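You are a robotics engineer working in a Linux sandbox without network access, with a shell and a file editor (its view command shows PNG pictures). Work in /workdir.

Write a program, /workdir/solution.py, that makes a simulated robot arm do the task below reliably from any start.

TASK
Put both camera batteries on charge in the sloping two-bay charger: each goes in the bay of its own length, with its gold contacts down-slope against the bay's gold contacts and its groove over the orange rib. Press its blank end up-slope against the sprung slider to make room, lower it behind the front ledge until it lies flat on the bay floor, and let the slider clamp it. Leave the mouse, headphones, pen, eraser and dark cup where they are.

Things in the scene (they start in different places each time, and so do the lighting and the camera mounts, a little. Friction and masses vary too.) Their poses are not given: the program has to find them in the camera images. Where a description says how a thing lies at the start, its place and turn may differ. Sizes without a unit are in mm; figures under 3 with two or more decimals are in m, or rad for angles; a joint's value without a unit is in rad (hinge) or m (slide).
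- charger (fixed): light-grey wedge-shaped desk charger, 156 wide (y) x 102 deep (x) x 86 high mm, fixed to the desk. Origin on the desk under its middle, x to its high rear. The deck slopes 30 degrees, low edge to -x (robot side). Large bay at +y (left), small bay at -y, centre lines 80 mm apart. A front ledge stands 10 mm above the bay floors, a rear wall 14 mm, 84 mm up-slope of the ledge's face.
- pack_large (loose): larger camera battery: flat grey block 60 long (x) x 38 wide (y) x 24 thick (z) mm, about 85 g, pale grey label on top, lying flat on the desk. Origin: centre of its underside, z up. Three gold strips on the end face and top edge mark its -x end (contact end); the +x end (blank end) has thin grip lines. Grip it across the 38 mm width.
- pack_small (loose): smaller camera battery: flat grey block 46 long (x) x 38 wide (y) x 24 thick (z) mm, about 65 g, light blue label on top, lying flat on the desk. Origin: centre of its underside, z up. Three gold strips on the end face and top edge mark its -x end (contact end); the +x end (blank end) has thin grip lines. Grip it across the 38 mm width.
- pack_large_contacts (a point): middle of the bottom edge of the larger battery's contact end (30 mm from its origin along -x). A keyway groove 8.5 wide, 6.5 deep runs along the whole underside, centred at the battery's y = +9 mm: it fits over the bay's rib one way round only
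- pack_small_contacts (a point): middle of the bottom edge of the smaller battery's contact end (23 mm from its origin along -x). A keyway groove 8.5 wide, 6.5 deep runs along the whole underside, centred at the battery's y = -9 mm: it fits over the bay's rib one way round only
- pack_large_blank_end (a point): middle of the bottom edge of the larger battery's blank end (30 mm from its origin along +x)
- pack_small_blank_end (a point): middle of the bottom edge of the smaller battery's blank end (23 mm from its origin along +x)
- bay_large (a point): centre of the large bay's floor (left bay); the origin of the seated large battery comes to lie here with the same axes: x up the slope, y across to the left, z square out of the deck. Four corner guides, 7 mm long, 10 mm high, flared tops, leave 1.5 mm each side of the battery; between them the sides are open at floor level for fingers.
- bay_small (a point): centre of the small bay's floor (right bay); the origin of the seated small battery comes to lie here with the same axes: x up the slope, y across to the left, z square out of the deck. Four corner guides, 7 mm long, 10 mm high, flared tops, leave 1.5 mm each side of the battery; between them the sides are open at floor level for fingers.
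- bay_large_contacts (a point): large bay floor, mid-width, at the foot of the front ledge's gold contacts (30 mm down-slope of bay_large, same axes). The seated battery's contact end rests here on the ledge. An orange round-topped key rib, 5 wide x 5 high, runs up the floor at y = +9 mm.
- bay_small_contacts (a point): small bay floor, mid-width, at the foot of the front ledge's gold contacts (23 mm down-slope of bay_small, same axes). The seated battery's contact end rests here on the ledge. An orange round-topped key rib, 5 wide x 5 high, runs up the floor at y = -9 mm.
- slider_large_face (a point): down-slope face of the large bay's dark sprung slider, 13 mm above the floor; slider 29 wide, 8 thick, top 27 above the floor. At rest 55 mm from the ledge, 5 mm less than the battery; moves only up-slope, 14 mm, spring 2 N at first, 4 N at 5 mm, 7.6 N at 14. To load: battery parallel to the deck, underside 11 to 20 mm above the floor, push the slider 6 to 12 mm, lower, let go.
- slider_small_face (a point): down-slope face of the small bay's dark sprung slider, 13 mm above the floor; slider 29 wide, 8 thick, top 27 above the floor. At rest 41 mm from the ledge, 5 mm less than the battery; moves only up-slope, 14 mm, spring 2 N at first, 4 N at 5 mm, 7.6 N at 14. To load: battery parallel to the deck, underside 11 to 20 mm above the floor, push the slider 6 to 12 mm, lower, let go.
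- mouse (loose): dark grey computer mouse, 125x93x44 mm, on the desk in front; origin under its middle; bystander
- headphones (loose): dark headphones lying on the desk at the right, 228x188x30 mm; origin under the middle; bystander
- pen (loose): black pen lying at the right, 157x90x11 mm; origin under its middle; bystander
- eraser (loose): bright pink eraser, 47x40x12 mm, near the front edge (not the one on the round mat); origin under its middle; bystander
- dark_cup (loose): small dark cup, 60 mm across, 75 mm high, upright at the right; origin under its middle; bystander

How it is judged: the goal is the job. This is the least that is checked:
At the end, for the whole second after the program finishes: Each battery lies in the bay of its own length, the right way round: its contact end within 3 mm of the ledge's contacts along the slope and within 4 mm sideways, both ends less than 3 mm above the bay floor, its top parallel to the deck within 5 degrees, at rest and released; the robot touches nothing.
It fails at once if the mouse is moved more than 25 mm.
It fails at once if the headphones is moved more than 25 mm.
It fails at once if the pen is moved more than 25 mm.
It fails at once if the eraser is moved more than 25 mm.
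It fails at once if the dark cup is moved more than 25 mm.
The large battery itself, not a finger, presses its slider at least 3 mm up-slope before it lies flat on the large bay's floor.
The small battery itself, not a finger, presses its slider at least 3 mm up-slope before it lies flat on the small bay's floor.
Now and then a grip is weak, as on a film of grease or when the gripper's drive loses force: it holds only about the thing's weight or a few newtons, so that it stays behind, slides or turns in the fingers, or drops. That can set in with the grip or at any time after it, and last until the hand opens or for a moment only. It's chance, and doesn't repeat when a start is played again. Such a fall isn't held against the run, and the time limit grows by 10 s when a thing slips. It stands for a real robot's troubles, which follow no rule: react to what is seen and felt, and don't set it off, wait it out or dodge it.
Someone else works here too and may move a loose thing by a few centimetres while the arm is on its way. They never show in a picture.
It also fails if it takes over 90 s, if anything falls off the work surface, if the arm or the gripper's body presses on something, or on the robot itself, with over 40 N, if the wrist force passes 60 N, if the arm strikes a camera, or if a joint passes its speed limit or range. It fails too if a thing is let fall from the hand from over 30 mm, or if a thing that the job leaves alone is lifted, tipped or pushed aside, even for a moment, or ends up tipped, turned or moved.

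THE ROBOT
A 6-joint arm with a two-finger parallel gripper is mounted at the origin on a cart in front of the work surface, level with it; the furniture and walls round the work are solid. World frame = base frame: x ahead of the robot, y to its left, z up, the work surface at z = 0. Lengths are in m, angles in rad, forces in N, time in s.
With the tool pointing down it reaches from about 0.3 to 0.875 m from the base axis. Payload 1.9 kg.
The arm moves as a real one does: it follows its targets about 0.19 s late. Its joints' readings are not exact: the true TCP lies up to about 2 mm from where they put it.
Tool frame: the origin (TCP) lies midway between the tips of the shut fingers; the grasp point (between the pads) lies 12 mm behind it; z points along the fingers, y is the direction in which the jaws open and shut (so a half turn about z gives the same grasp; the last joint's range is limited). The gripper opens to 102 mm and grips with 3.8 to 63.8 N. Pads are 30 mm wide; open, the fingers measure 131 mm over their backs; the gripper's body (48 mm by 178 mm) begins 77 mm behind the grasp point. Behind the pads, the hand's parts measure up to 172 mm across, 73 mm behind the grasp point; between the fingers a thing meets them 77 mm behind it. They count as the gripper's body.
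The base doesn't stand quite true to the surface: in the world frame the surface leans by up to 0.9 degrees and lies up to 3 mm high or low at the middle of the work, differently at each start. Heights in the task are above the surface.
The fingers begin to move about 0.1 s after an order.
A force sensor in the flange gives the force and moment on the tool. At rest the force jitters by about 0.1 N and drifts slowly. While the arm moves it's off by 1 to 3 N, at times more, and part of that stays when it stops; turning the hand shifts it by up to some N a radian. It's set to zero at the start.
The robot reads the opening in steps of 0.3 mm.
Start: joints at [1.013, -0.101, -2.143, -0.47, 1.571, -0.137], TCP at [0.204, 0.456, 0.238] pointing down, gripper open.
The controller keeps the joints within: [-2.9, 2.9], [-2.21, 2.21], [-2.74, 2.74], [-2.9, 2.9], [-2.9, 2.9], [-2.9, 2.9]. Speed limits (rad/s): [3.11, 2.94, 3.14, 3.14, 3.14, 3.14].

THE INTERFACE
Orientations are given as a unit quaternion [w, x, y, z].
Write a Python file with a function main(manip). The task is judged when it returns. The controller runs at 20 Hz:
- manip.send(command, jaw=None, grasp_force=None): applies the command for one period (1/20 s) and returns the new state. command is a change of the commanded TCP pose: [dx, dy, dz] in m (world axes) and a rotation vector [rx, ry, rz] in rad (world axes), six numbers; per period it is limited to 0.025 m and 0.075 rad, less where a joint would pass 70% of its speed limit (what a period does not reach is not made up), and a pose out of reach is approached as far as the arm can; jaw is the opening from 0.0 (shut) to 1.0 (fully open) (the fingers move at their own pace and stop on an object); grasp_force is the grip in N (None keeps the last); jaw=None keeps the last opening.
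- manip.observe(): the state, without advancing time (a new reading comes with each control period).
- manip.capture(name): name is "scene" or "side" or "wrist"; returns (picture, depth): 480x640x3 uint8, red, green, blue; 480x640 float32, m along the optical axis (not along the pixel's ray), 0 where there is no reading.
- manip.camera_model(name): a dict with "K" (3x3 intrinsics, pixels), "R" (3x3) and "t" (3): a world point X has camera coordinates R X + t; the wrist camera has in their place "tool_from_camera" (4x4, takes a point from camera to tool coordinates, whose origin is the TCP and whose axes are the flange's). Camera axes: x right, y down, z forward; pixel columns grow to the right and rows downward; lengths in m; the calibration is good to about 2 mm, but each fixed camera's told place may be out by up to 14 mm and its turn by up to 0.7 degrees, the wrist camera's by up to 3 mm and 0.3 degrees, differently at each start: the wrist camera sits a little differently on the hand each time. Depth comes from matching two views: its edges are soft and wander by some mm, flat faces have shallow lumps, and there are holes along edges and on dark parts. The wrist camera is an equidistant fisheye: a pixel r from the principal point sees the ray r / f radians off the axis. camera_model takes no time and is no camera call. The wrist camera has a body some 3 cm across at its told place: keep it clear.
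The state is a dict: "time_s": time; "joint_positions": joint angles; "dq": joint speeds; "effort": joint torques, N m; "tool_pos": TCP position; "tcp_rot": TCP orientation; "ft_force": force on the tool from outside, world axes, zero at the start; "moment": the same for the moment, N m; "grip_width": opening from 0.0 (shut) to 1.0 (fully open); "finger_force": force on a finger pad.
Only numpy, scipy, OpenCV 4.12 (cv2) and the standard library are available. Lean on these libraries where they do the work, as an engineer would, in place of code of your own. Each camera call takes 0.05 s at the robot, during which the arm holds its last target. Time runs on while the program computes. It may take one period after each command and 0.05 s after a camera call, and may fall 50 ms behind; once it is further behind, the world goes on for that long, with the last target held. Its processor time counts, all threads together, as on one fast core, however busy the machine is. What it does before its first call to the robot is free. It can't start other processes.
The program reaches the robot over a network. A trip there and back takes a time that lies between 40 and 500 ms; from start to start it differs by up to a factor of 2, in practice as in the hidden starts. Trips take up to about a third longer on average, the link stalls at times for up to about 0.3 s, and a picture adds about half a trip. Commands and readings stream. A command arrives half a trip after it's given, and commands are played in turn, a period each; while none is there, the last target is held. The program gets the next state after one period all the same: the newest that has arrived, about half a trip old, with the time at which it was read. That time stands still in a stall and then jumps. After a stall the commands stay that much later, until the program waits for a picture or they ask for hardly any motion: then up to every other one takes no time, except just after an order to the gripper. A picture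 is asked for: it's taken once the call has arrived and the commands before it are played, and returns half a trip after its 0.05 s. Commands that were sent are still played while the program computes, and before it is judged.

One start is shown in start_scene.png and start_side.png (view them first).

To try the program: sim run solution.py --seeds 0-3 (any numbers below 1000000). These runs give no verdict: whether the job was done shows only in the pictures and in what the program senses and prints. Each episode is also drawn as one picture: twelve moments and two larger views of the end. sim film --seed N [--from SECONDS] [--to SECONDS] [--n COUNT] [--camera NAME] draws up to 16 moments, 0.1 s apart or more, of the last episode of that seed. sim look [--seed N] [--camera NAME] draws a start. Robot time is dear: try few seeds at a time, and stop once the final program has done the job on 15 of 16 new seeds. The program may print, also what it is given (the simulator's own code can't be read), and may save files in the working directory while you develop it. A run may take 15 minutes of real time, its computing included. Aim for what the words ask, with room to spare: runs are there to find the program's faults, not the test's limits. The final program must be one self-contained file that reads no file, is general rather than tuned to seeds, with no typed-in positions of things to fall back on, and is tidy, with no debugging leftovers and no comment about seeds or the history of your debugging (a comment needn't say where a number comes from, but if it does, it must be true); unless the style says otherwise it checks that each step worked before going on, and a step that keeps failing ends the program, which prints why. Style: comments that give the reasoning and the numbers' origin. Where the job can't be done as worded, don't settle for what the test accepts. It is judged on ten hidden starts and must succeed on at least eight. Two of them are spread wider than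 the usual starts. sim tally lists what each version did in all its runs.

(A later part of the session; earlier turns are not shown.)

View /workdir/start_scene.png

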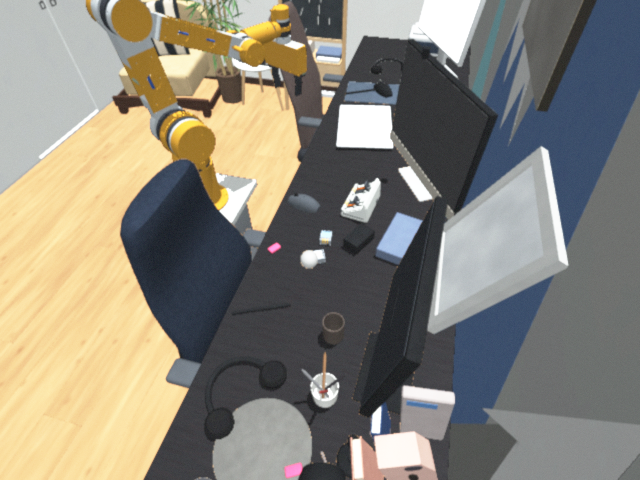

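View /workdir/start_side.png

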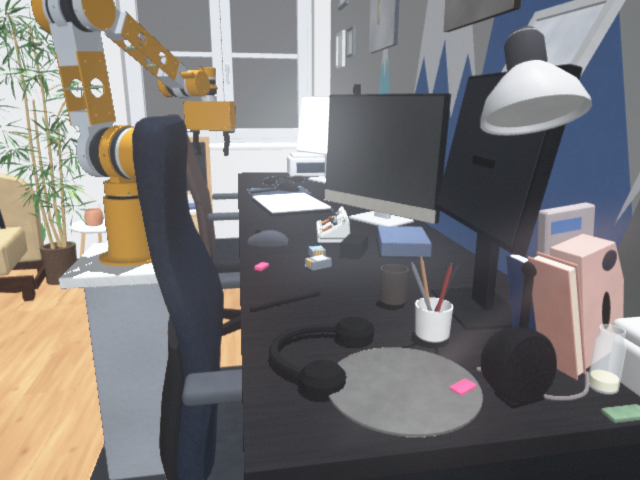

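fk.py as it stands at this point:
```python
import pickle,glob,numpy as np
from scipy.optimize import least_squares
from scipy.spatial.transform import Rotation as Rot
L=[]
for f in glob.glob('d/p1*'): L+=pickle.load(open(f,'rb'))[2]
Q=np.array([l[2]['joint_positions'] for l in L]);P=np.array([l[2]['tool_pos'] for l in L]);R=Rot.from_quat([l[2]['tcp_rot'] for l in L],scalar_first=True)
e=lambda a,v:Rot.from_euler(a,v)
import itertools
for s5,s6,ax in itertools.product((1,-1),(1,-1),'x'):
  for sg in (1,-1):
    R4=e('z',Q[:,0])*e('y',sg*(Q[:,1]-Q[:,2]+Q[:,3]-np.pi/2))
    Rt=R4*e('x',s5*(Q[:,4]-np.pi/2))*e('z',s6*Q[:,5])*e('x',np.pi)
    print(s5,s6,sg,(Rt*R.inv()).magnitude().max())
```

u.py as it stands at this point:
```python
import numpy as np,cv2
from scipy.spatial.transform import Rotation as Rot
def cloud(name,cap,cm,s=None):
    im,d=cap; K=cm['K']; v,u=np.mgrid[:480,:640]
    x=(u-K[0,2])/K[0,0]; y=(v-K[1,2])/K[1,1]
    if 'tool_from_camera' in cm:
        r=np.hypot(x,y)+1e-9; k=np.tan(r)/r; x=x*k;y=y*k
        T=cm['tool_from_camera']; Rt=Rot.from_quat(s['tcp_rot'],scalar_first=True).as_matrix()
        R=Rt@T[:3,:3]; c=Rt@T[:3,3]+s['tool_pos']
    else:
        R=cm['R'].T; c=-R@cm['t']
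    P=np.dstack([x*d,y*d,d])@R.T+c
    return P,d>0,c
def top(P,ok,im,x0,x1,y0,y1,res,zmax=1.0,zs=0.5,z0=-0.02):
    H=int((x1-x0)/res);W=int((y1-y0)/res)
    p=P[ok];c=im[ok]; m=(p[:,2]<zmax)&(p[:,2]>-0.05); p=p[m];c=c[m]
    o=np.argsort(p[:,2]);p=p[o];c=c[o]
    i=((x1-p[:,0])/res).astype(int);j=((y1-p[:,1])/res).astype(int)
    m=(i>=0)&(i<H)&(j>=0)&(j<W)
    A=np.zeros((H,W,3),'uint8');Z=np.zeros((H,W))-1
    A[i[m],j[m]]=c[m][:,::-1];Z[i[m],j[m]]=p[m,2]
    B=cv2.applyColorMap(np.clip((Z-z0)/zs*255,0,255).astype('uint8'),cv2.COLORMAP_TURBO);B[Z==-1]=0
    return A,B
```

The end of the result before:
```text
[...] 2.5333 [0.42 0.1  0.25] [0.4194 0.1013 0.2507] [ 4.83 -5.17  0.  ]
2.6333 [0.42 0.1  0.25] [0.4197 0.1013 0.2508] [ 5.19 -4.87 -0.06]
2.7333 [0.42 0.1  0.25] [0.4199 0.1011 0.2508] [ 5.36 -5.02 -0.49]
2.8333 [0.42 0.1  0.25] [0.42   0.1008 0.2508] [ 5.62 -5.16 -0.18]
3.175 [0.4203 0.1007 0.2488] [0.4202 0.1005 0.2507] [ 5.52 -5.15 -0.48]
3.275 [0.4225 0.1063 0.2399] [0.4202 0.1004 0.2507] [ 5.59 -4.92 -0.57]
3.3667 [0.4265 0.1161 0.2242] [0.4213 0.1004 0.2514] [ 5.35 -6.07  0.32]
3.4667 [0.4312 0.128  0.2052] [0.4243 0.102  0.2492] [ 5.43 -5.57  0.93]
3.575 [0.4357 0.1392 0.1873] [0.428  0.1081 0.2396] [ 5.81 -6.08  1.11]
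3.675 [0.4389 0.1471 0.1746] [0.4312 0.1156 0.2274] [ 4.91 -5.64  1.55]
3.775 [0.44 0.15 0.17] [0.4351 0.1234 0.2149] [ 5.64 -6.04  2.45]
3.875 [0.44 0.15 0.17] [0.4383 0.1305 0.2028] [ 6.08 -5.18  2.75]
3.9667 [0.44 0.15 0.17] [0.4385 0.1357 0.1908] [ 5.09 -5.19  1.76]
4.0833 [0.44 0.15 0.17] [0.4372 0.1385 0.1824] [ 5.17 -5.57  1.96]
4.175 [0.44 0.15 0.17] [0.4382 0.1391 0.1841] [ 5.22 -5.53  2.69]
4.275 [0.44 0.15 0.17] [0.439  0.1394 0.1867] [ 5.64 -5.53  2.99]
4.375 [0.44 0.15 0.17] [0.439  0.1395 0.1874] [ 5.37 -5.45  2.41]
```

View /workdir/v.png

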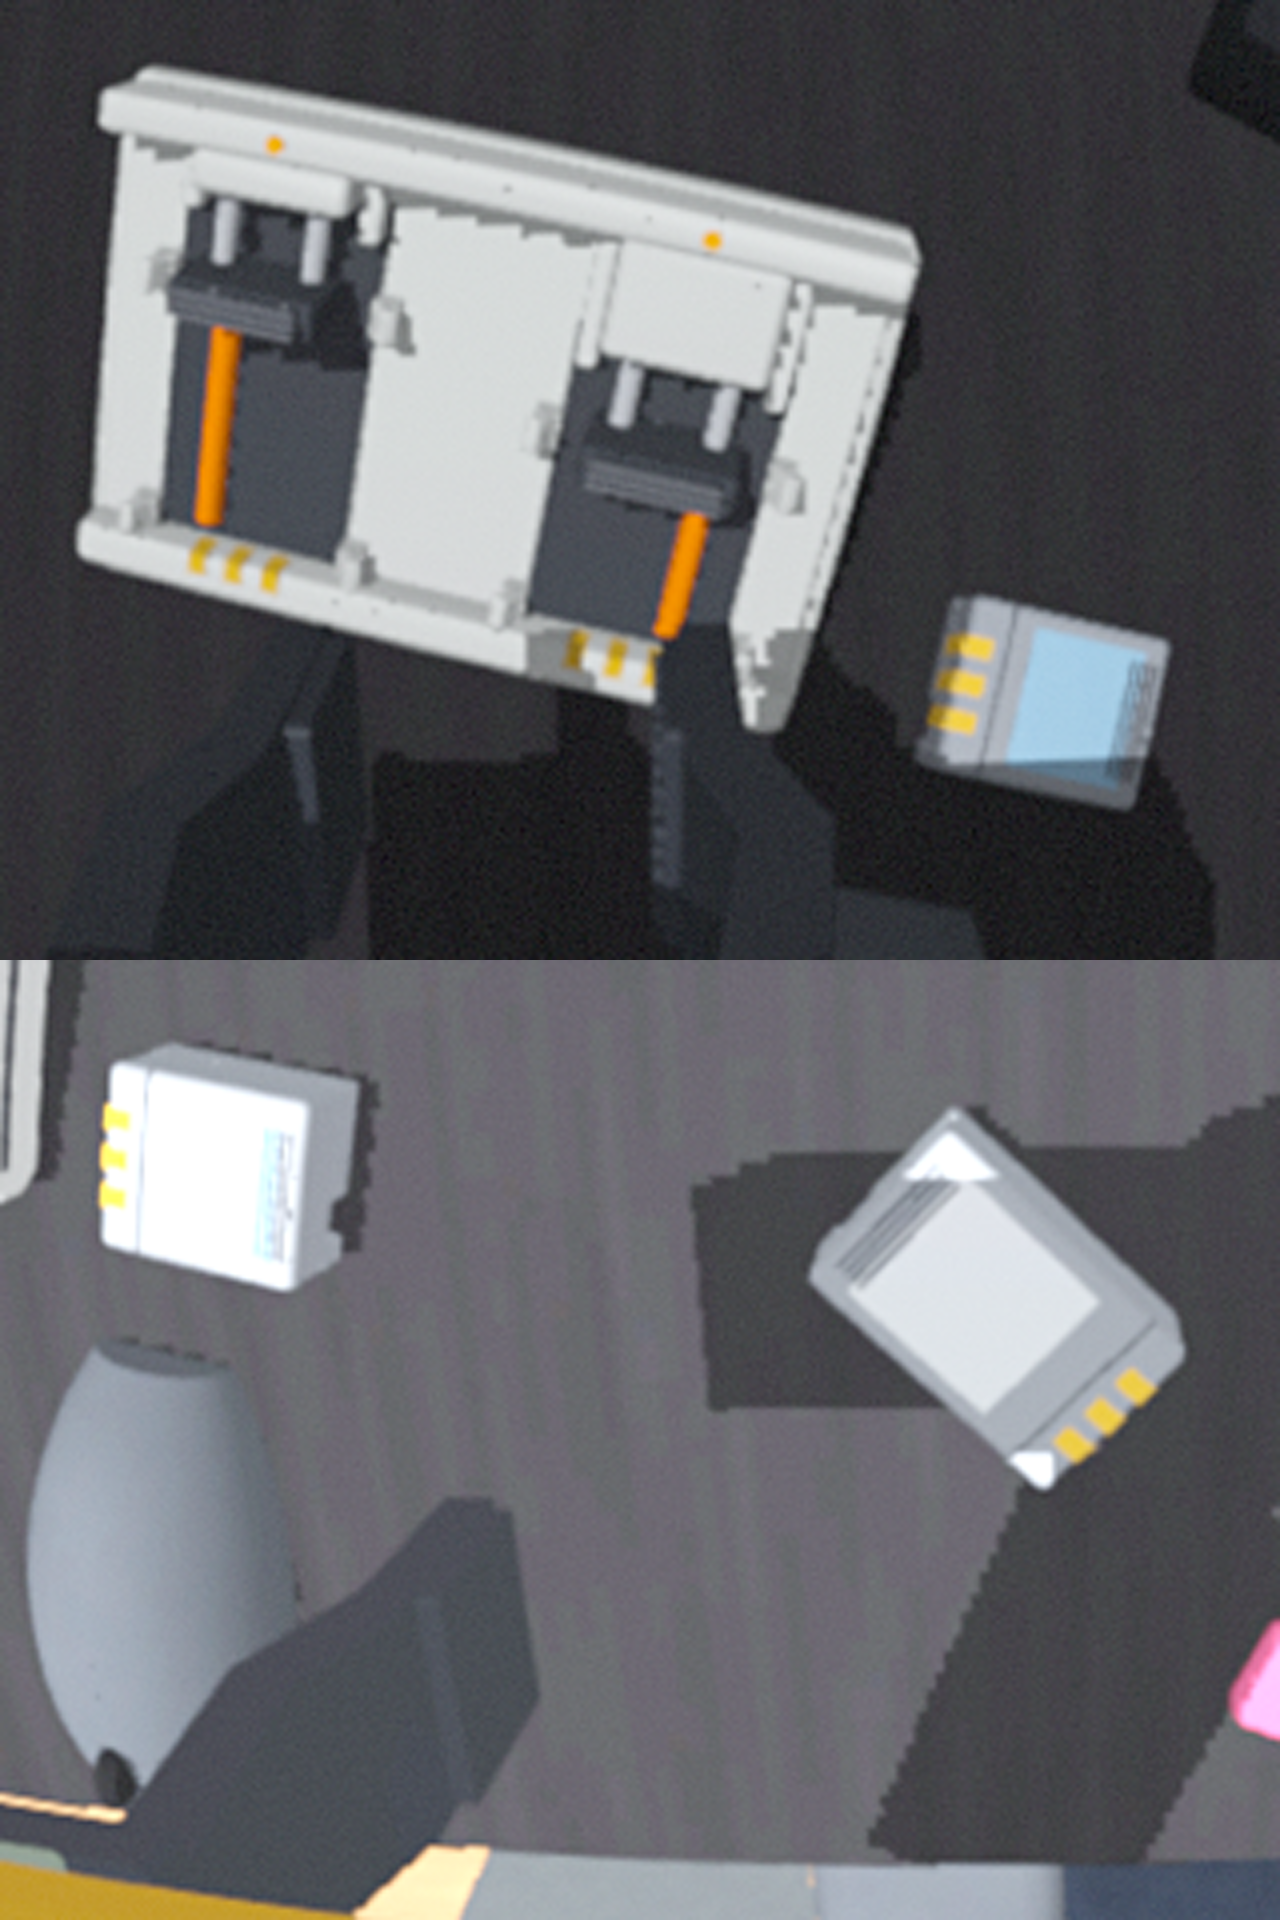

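```bash
cd /workdir; cat > fk.py <<'E'
import pickle,glob,numpy as np
from scipy.spatial.transform import Rotation as Rot
L=[]
for f in glob.glob('d/p1*'): L+=pickle.load(open(f,'rb'))[2]
Q=np.array([l[2]['joint_positions'] for l in L]);P=np.array([l[2]['tool_pos'] for l in L])
e=lambda a,v:Rot.from_euler(a,v)
R1=e('z',Q[:,0]);R2=R1*e('y',Q[:,1]);R3=R2*e('y',-Q[:,2]);R4=R3*e('y',Q[:,3]-np.pi/2);R5=R4*e('x',Q[:,4]-np.pi/2);R6=R5*e('z',-Q[:,5])
cols=[(R1,0),(R1,1),(R1,2),(R2,0),(R2,2),(R3,0),(R3,2),(R4,0),(R4,2),(R5,1),(R5,2),(R6,0),(R6,1)]
A=np.stack([r.as_matrix()[:,:,k].ravel() for r,k in cols],1)
x,res,rk,sv=np.linalg.lstsq(A,P.ravel(),rcond=None);print(x.round(5),np.abs(A@x-P.ravel()).max(),sv)
E
python3 fk.py
python3 -c "
from u import *
import pickle,glob
o=[]
for fn in sorted(glob.glob('d/p1*')):
  f,sh,log=pickle.load(open(fn,'rb'))
  r=[]
  for i,(x0,y0) in ((3,(.40,0)),(2,(.40,0)),(5,(.32,-.25))):
    P,ok,c=cloud('w',*sh[i])
    m=ok&(abs(P[...,2])<.008)&(P[...,0]>.33)&(P[...,0]<.65)&(abs(P[...,1])<.35)
    p=P[m];w=np.linalg.lstsq(np.c_[p[:,:2]-[.45,0],np.ones(len(p))],p[:,2],rcond=None)[0];print(w,np.std(np.c_[p[:,:2]-[.45,0],np.ones(len(p))]@w-p[:,2]))
    h=P[...,2]-(P[...,:2]-[.45,0])@w[:2]-w[2]
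    r.append(cv2.applyColorMap(np.clip((h+.005)/(.035 if i==5 else .1 if i==3 else .01)*255,0,255).astype('uint8'),cv2.COLORMAP_TURBO))
  o.append(np.hstack(r))
cv2.imwrite('v.png',np.vstack(o))
"
```

View /workdir/v.png

```text
[-0.       0.0683   0.28703  0.       0.35608 -0.       0.35913  0.21122
  0.       0.      -0.24    -0.       0.     ] 6.661338147750939e-16 [50.03187642 49.40124755 38.65914571 10.15051278  9.26731047  6.32205496
  5.72242091  1.72372295  1.65110341  1.06227519  1.00471758  0.5065883
  0.27608196]
[-0.00180078  0.01509226  0.00656848] 0.0007529458895582401
[-0.00184983  0.01002294  0.00610093] 0.0007351146192307761
[-0.00066102  0.01477259  0.00787327] 0.0007077006820116363
[-0.01413499  0.00440677  0.00154739] 0.0009052525000774162
[-0.01484038 -0.00068322  0.00111906] 0.0009224860402283744
[-0.01320298  0.00401406  0.00239695] 0.0008306708209079931
```

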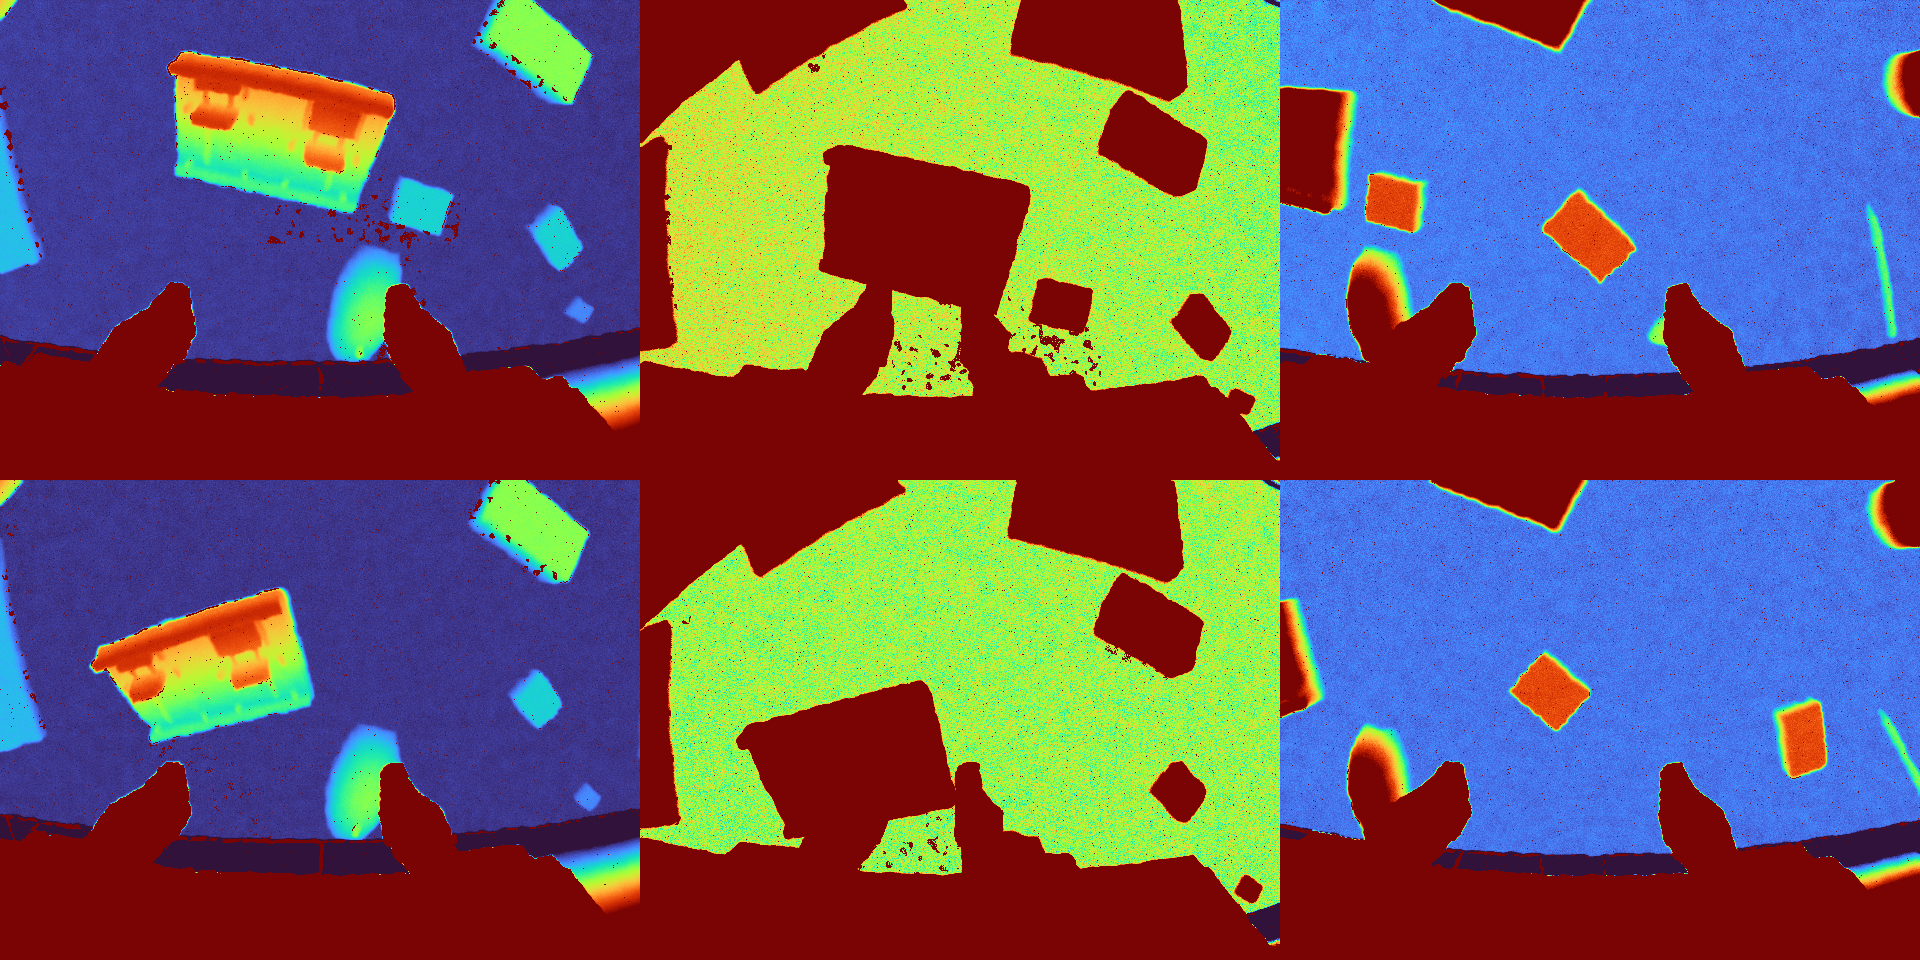

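```bash
cd /workdir; for s in $(seq 6 35); do sim look --seed $s; done | awk '{print $2}' > looks.txt; python3 -c "
import cv2,numpy as np
a=[cv2.resize(cv2.imread(l.strip())[130:370,220:440],None,fx=1.45,fy=1.45,interpolation=cv2.INTER_CUBIC) for l in open('looks.txt')]
for i,x in enumerate(a): cv2.putText(x,str(i+6),(5,20),0,.7,(0,0,255),2)
cv2.imwrite('v.png',np.vstack([np.hstack(a[i:i+6]) for i in range(0,30,6)]))"
python3 -c "
from u import *
import pickle,glob
f,sh,log=pickle.load(open(sorted(glob.glob('d/p1*'))[0],'rb'))
o=[]
for i in (4,2):
  cap,cm,s=sh[i]
  P,ok,c=cloud('w',cap,cm,dict(tcp_rot=[1,0,0,0],tool_pos=np.zeros(3)))
  p=P[ok&(P[...,2]<.02)]; print(s['grip_width'])
  A=np.zeros((600,1500,3),'uint8')
  for k,(a,off) in enumerate(((1,500),(0,1200))):
    u=(p[:,a]*4000+off).astype(int);v=(p[:,2]*4000+500).astype(int);m=(u>=0)&(u<1500)&(v>=0)&(v<600)
    A[v[m],u[m]]=255
  for g in range(20,1500,40): A[:,g]|=np.uint8([0,50,0])
  for g in range(20,600,40): A[g]|=np.uint8([0,50,0])
  A[500]|=np.uint8([0,0,200]);A[:,[500,1200]]|=np.uint8([0,0,200])
  o.append(A)
cv2.imwrite('v2.png',np.vstack(o))
Ps=[]
for n in f:
  P,ok,c=cloud(n,*f[n]);Ps.append(P[ok])
p=np.vstack(Ps);p=p[(p[:,0]>.05)&(p[:,0]<.3)&(p[:,1]<-.12)&(p[:,1]>-.6)]
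for z in np.arange(.05,.5,.05):
  q=p[abs(p[:,2]-z)<.02]
  if len(q)>30: print(round(z,2),np.percentile(q[:,0],[1,99]).round(3),np.percentile(q[:,1],[1,99]).round(3))
"
```

View /workdir/v.png

View /workdir/v2.png

View /workdir/pics/film_4_0.png

```text
1.000980776775206
0.37073362102785407
0.05 [0.157 0.228] [-0.574 -0.16 ]
0.1 [0.142 0.207] [-0.567 -0.165]
0.15 [0.143 0.186] [-0.556 -0.178]
0.2 [0.126 0.177] [-0.545 -0.195]
0.25 [0.127 0.181] [-0.533 -0.208]
0.3 [0.121 0.187] [-0.527 -0.221]
0.35 [0.12  0.192] [-0.518 -0.231]
0.4 [0.117 0.189] [-0.501 -0.234]
```

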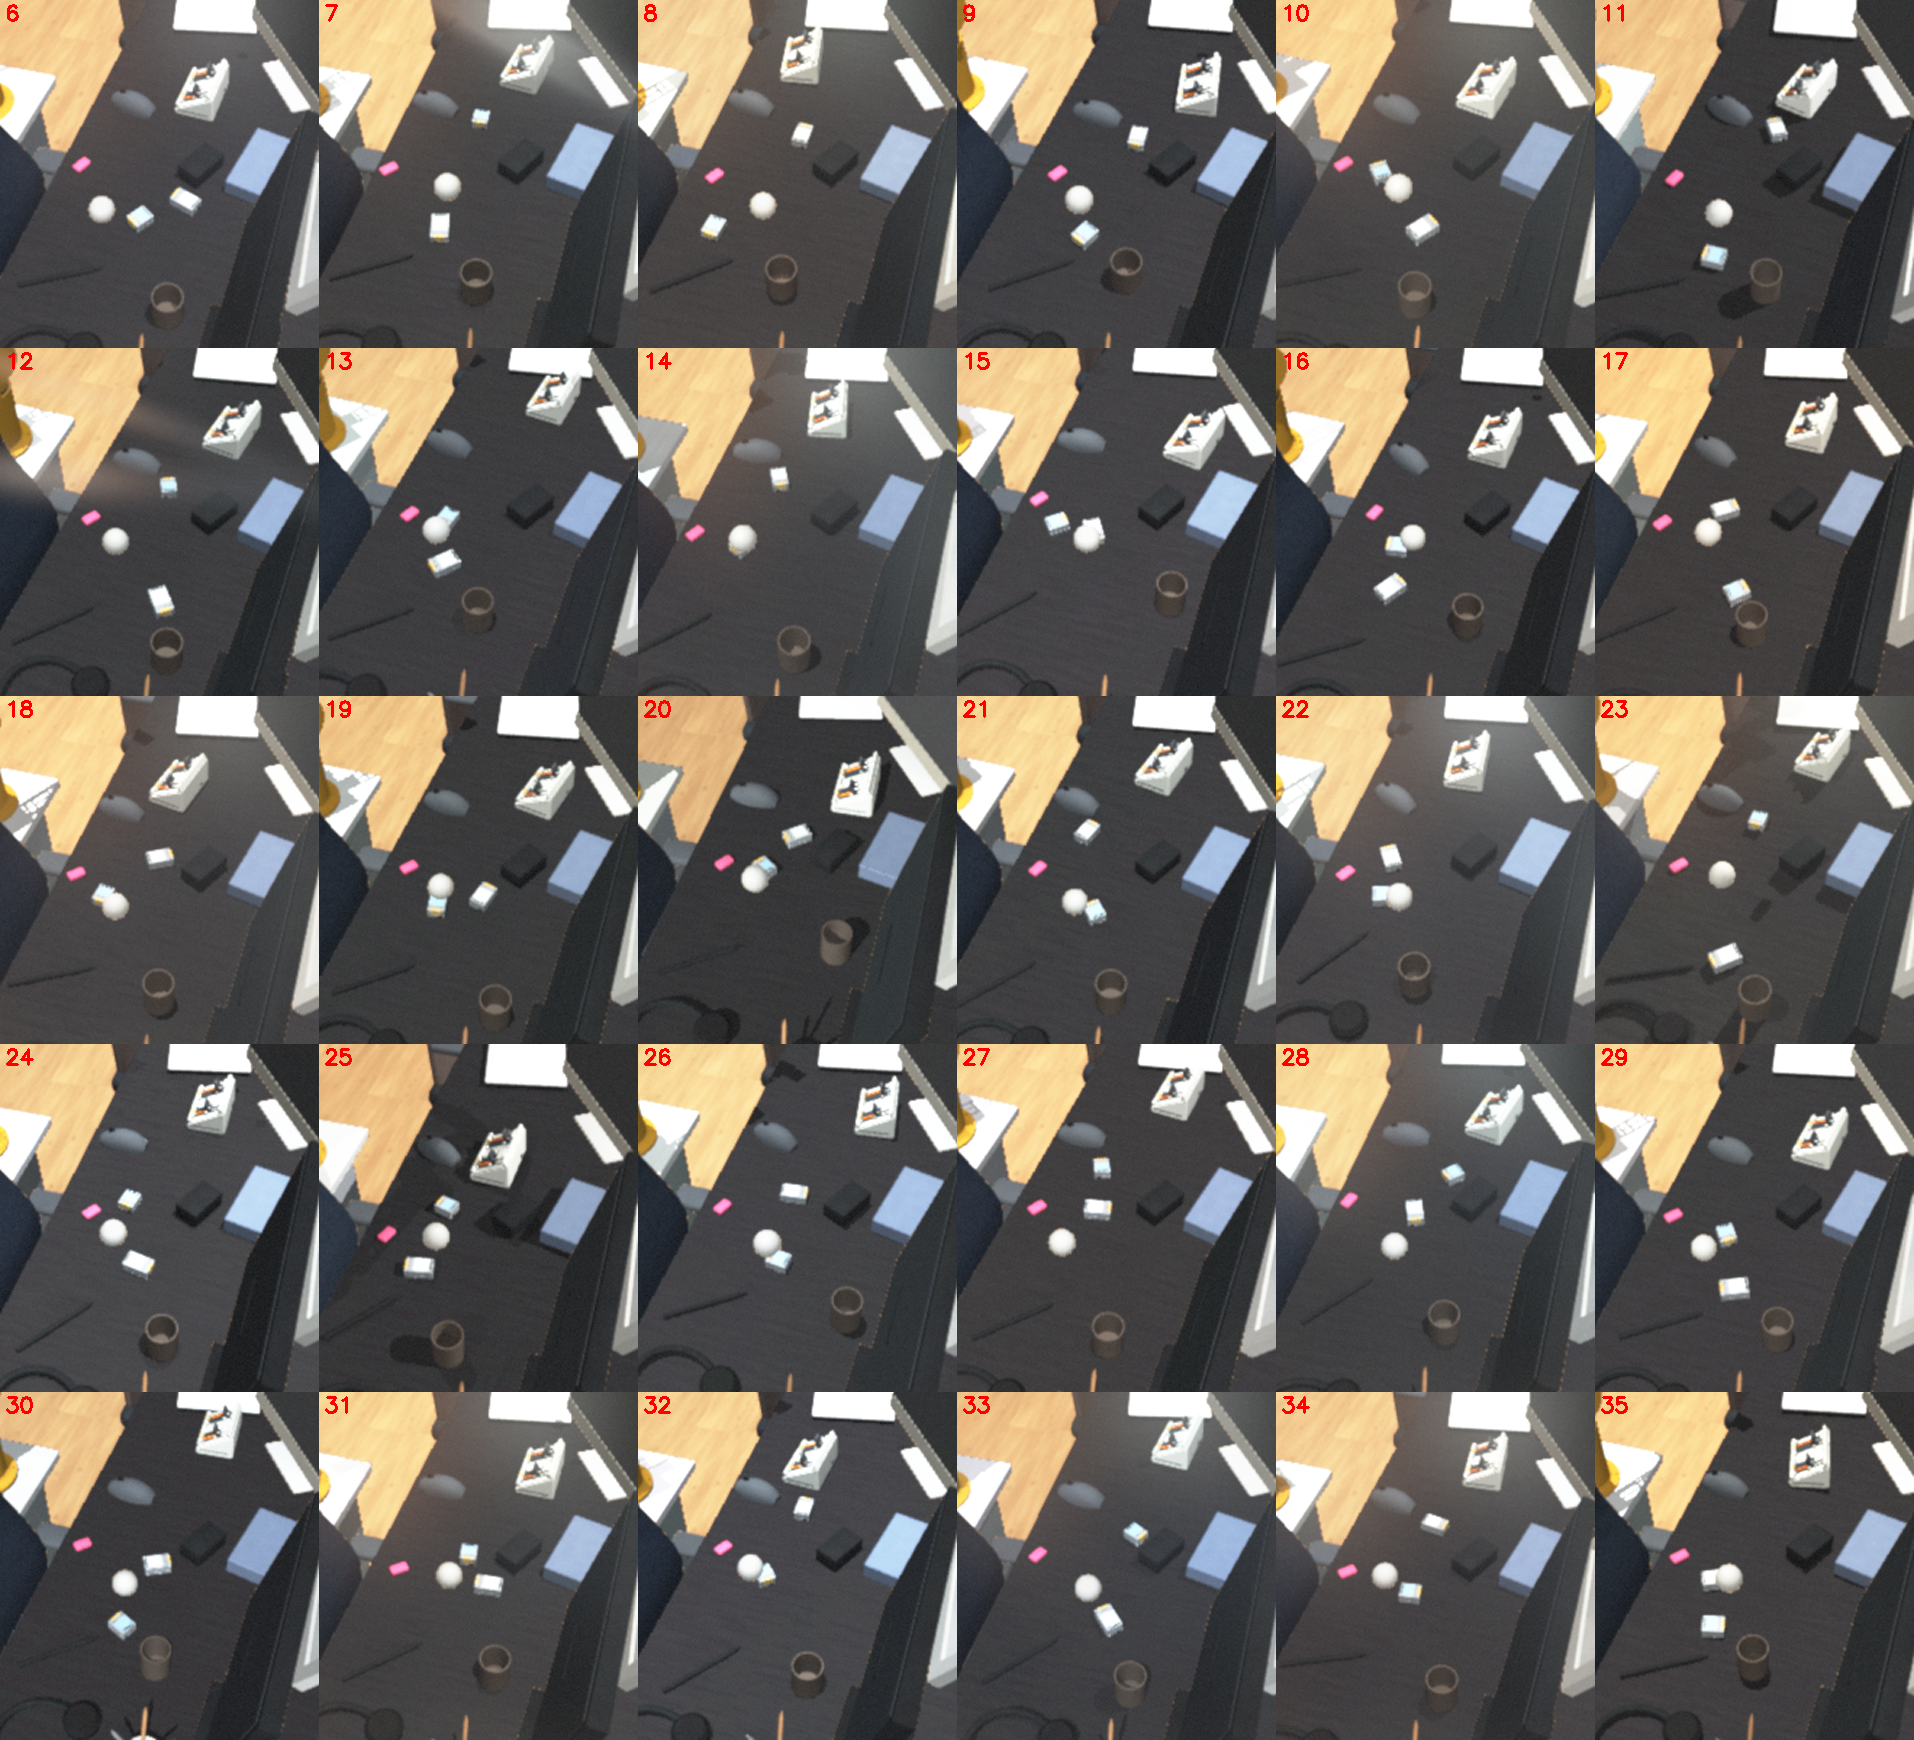

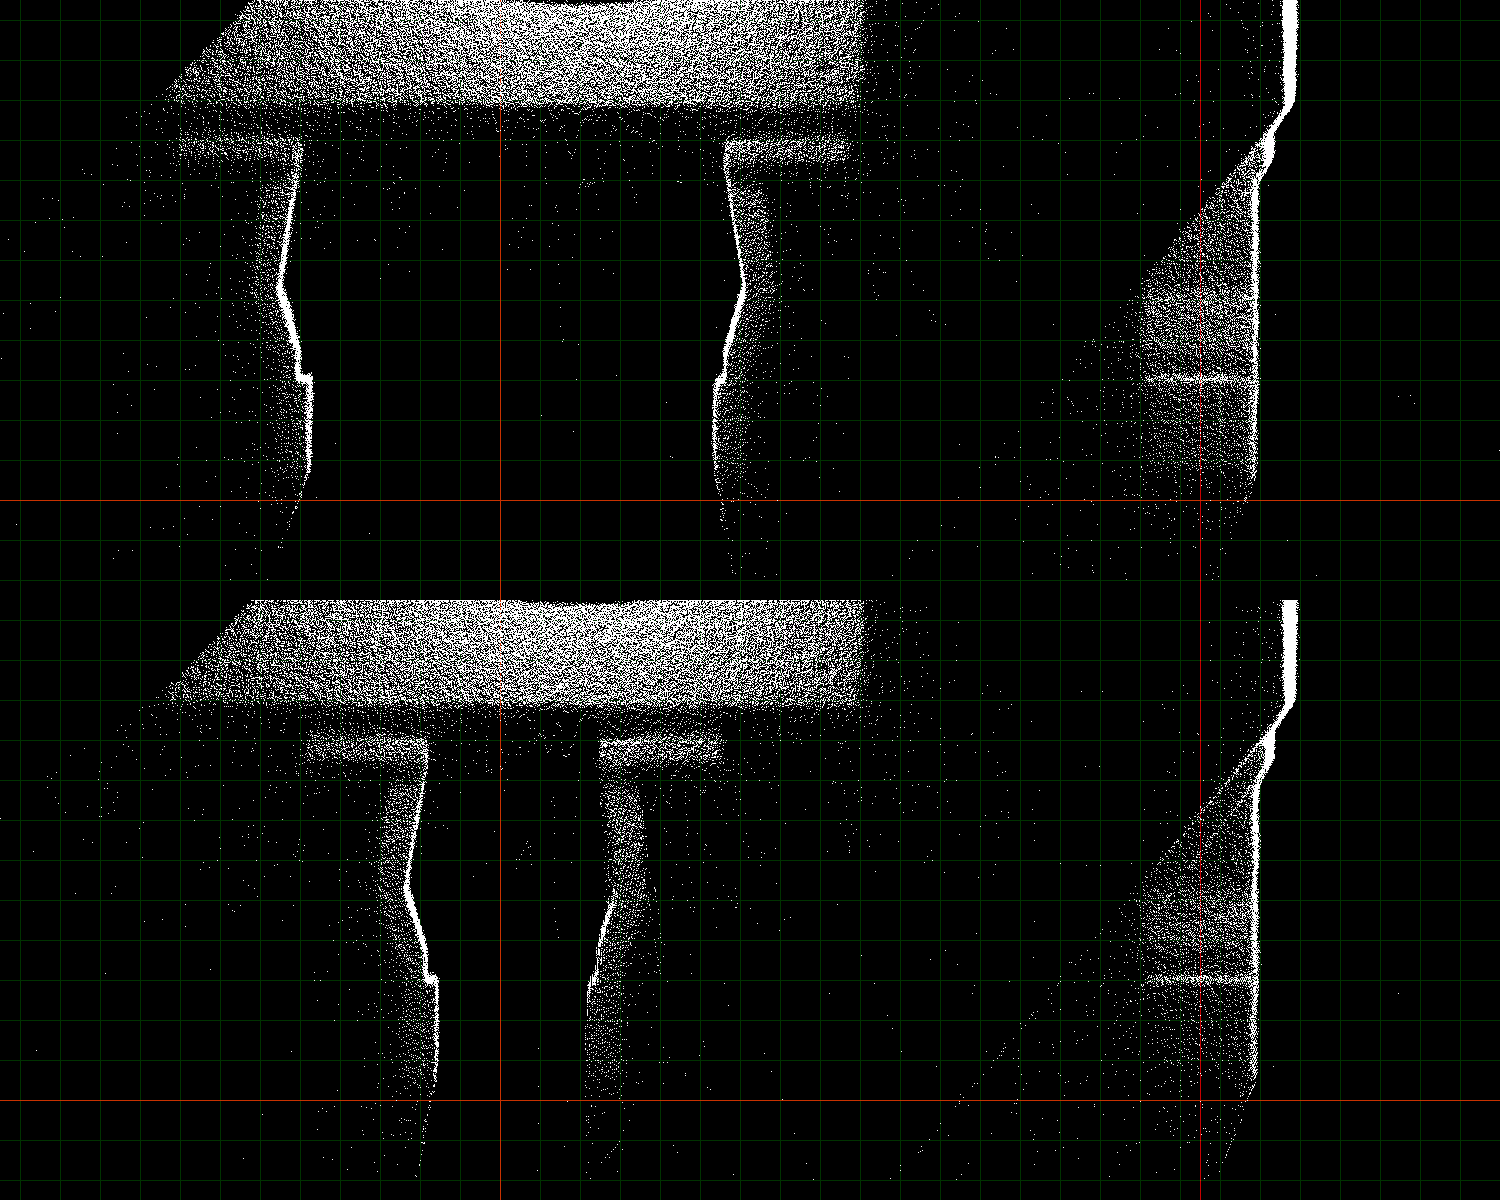

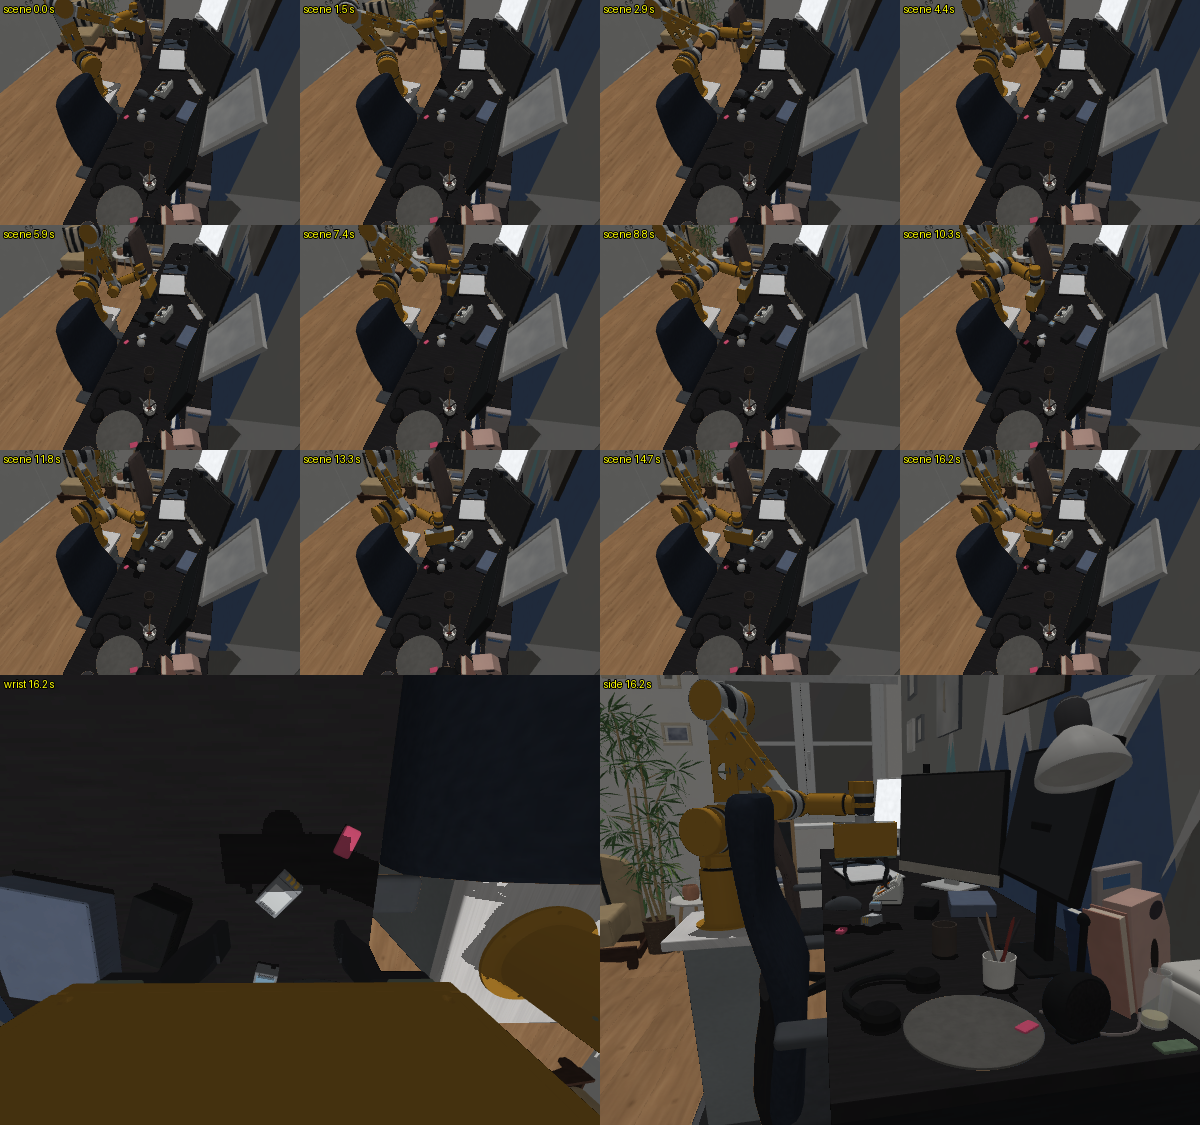

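```bash
cd /workdir; python3 -c "
from u import *
import pickle,glob
A=np.zeros((1200,1400,3),'uint8')
for fn in sorted(glob.glob('d/p1*')):
  f,sh,log=pickle.load(open(fn,'rb'))
  for n in f:
    P,ok,c=cloud(n,*f[n]);im=f[n][0][0]
    p=Rot.from_euler('z',-1.013).apply(P[ok]);c=im[ok][:,::-1]
    m=(abs(p[:,1])<.2)&(p[:,2]>.05)&(p[:,0]>-.2)&(p[:,0]<.6)&(p[:,2]<.8);p=p[m];c=c[m]
    for (a,off) in ((2,800),(1,1000)):
      u=(p[:,0]*1000+300).astype(int);v=(off-p[:,a]*1000).astype(int);m=(v>=0)&(v<1200);
      for du in (0,1):
        for dv in (0,-1): A[v[m]+dv,u[m]+du]=c[m]
for g in range(0,1400,50): A[:,g]|=np.uint8([0,50,0])
for g in range(0,1200,50): A[g]|=np.uint8([0,50,0])
A[[800,1000]]|=np.uint8([0,0,200]);A[:,300]|=np.uint8([0,0,200])
cv2.imwrite('v.png',A[:,:1000])
"
```

View /workdir/v.png

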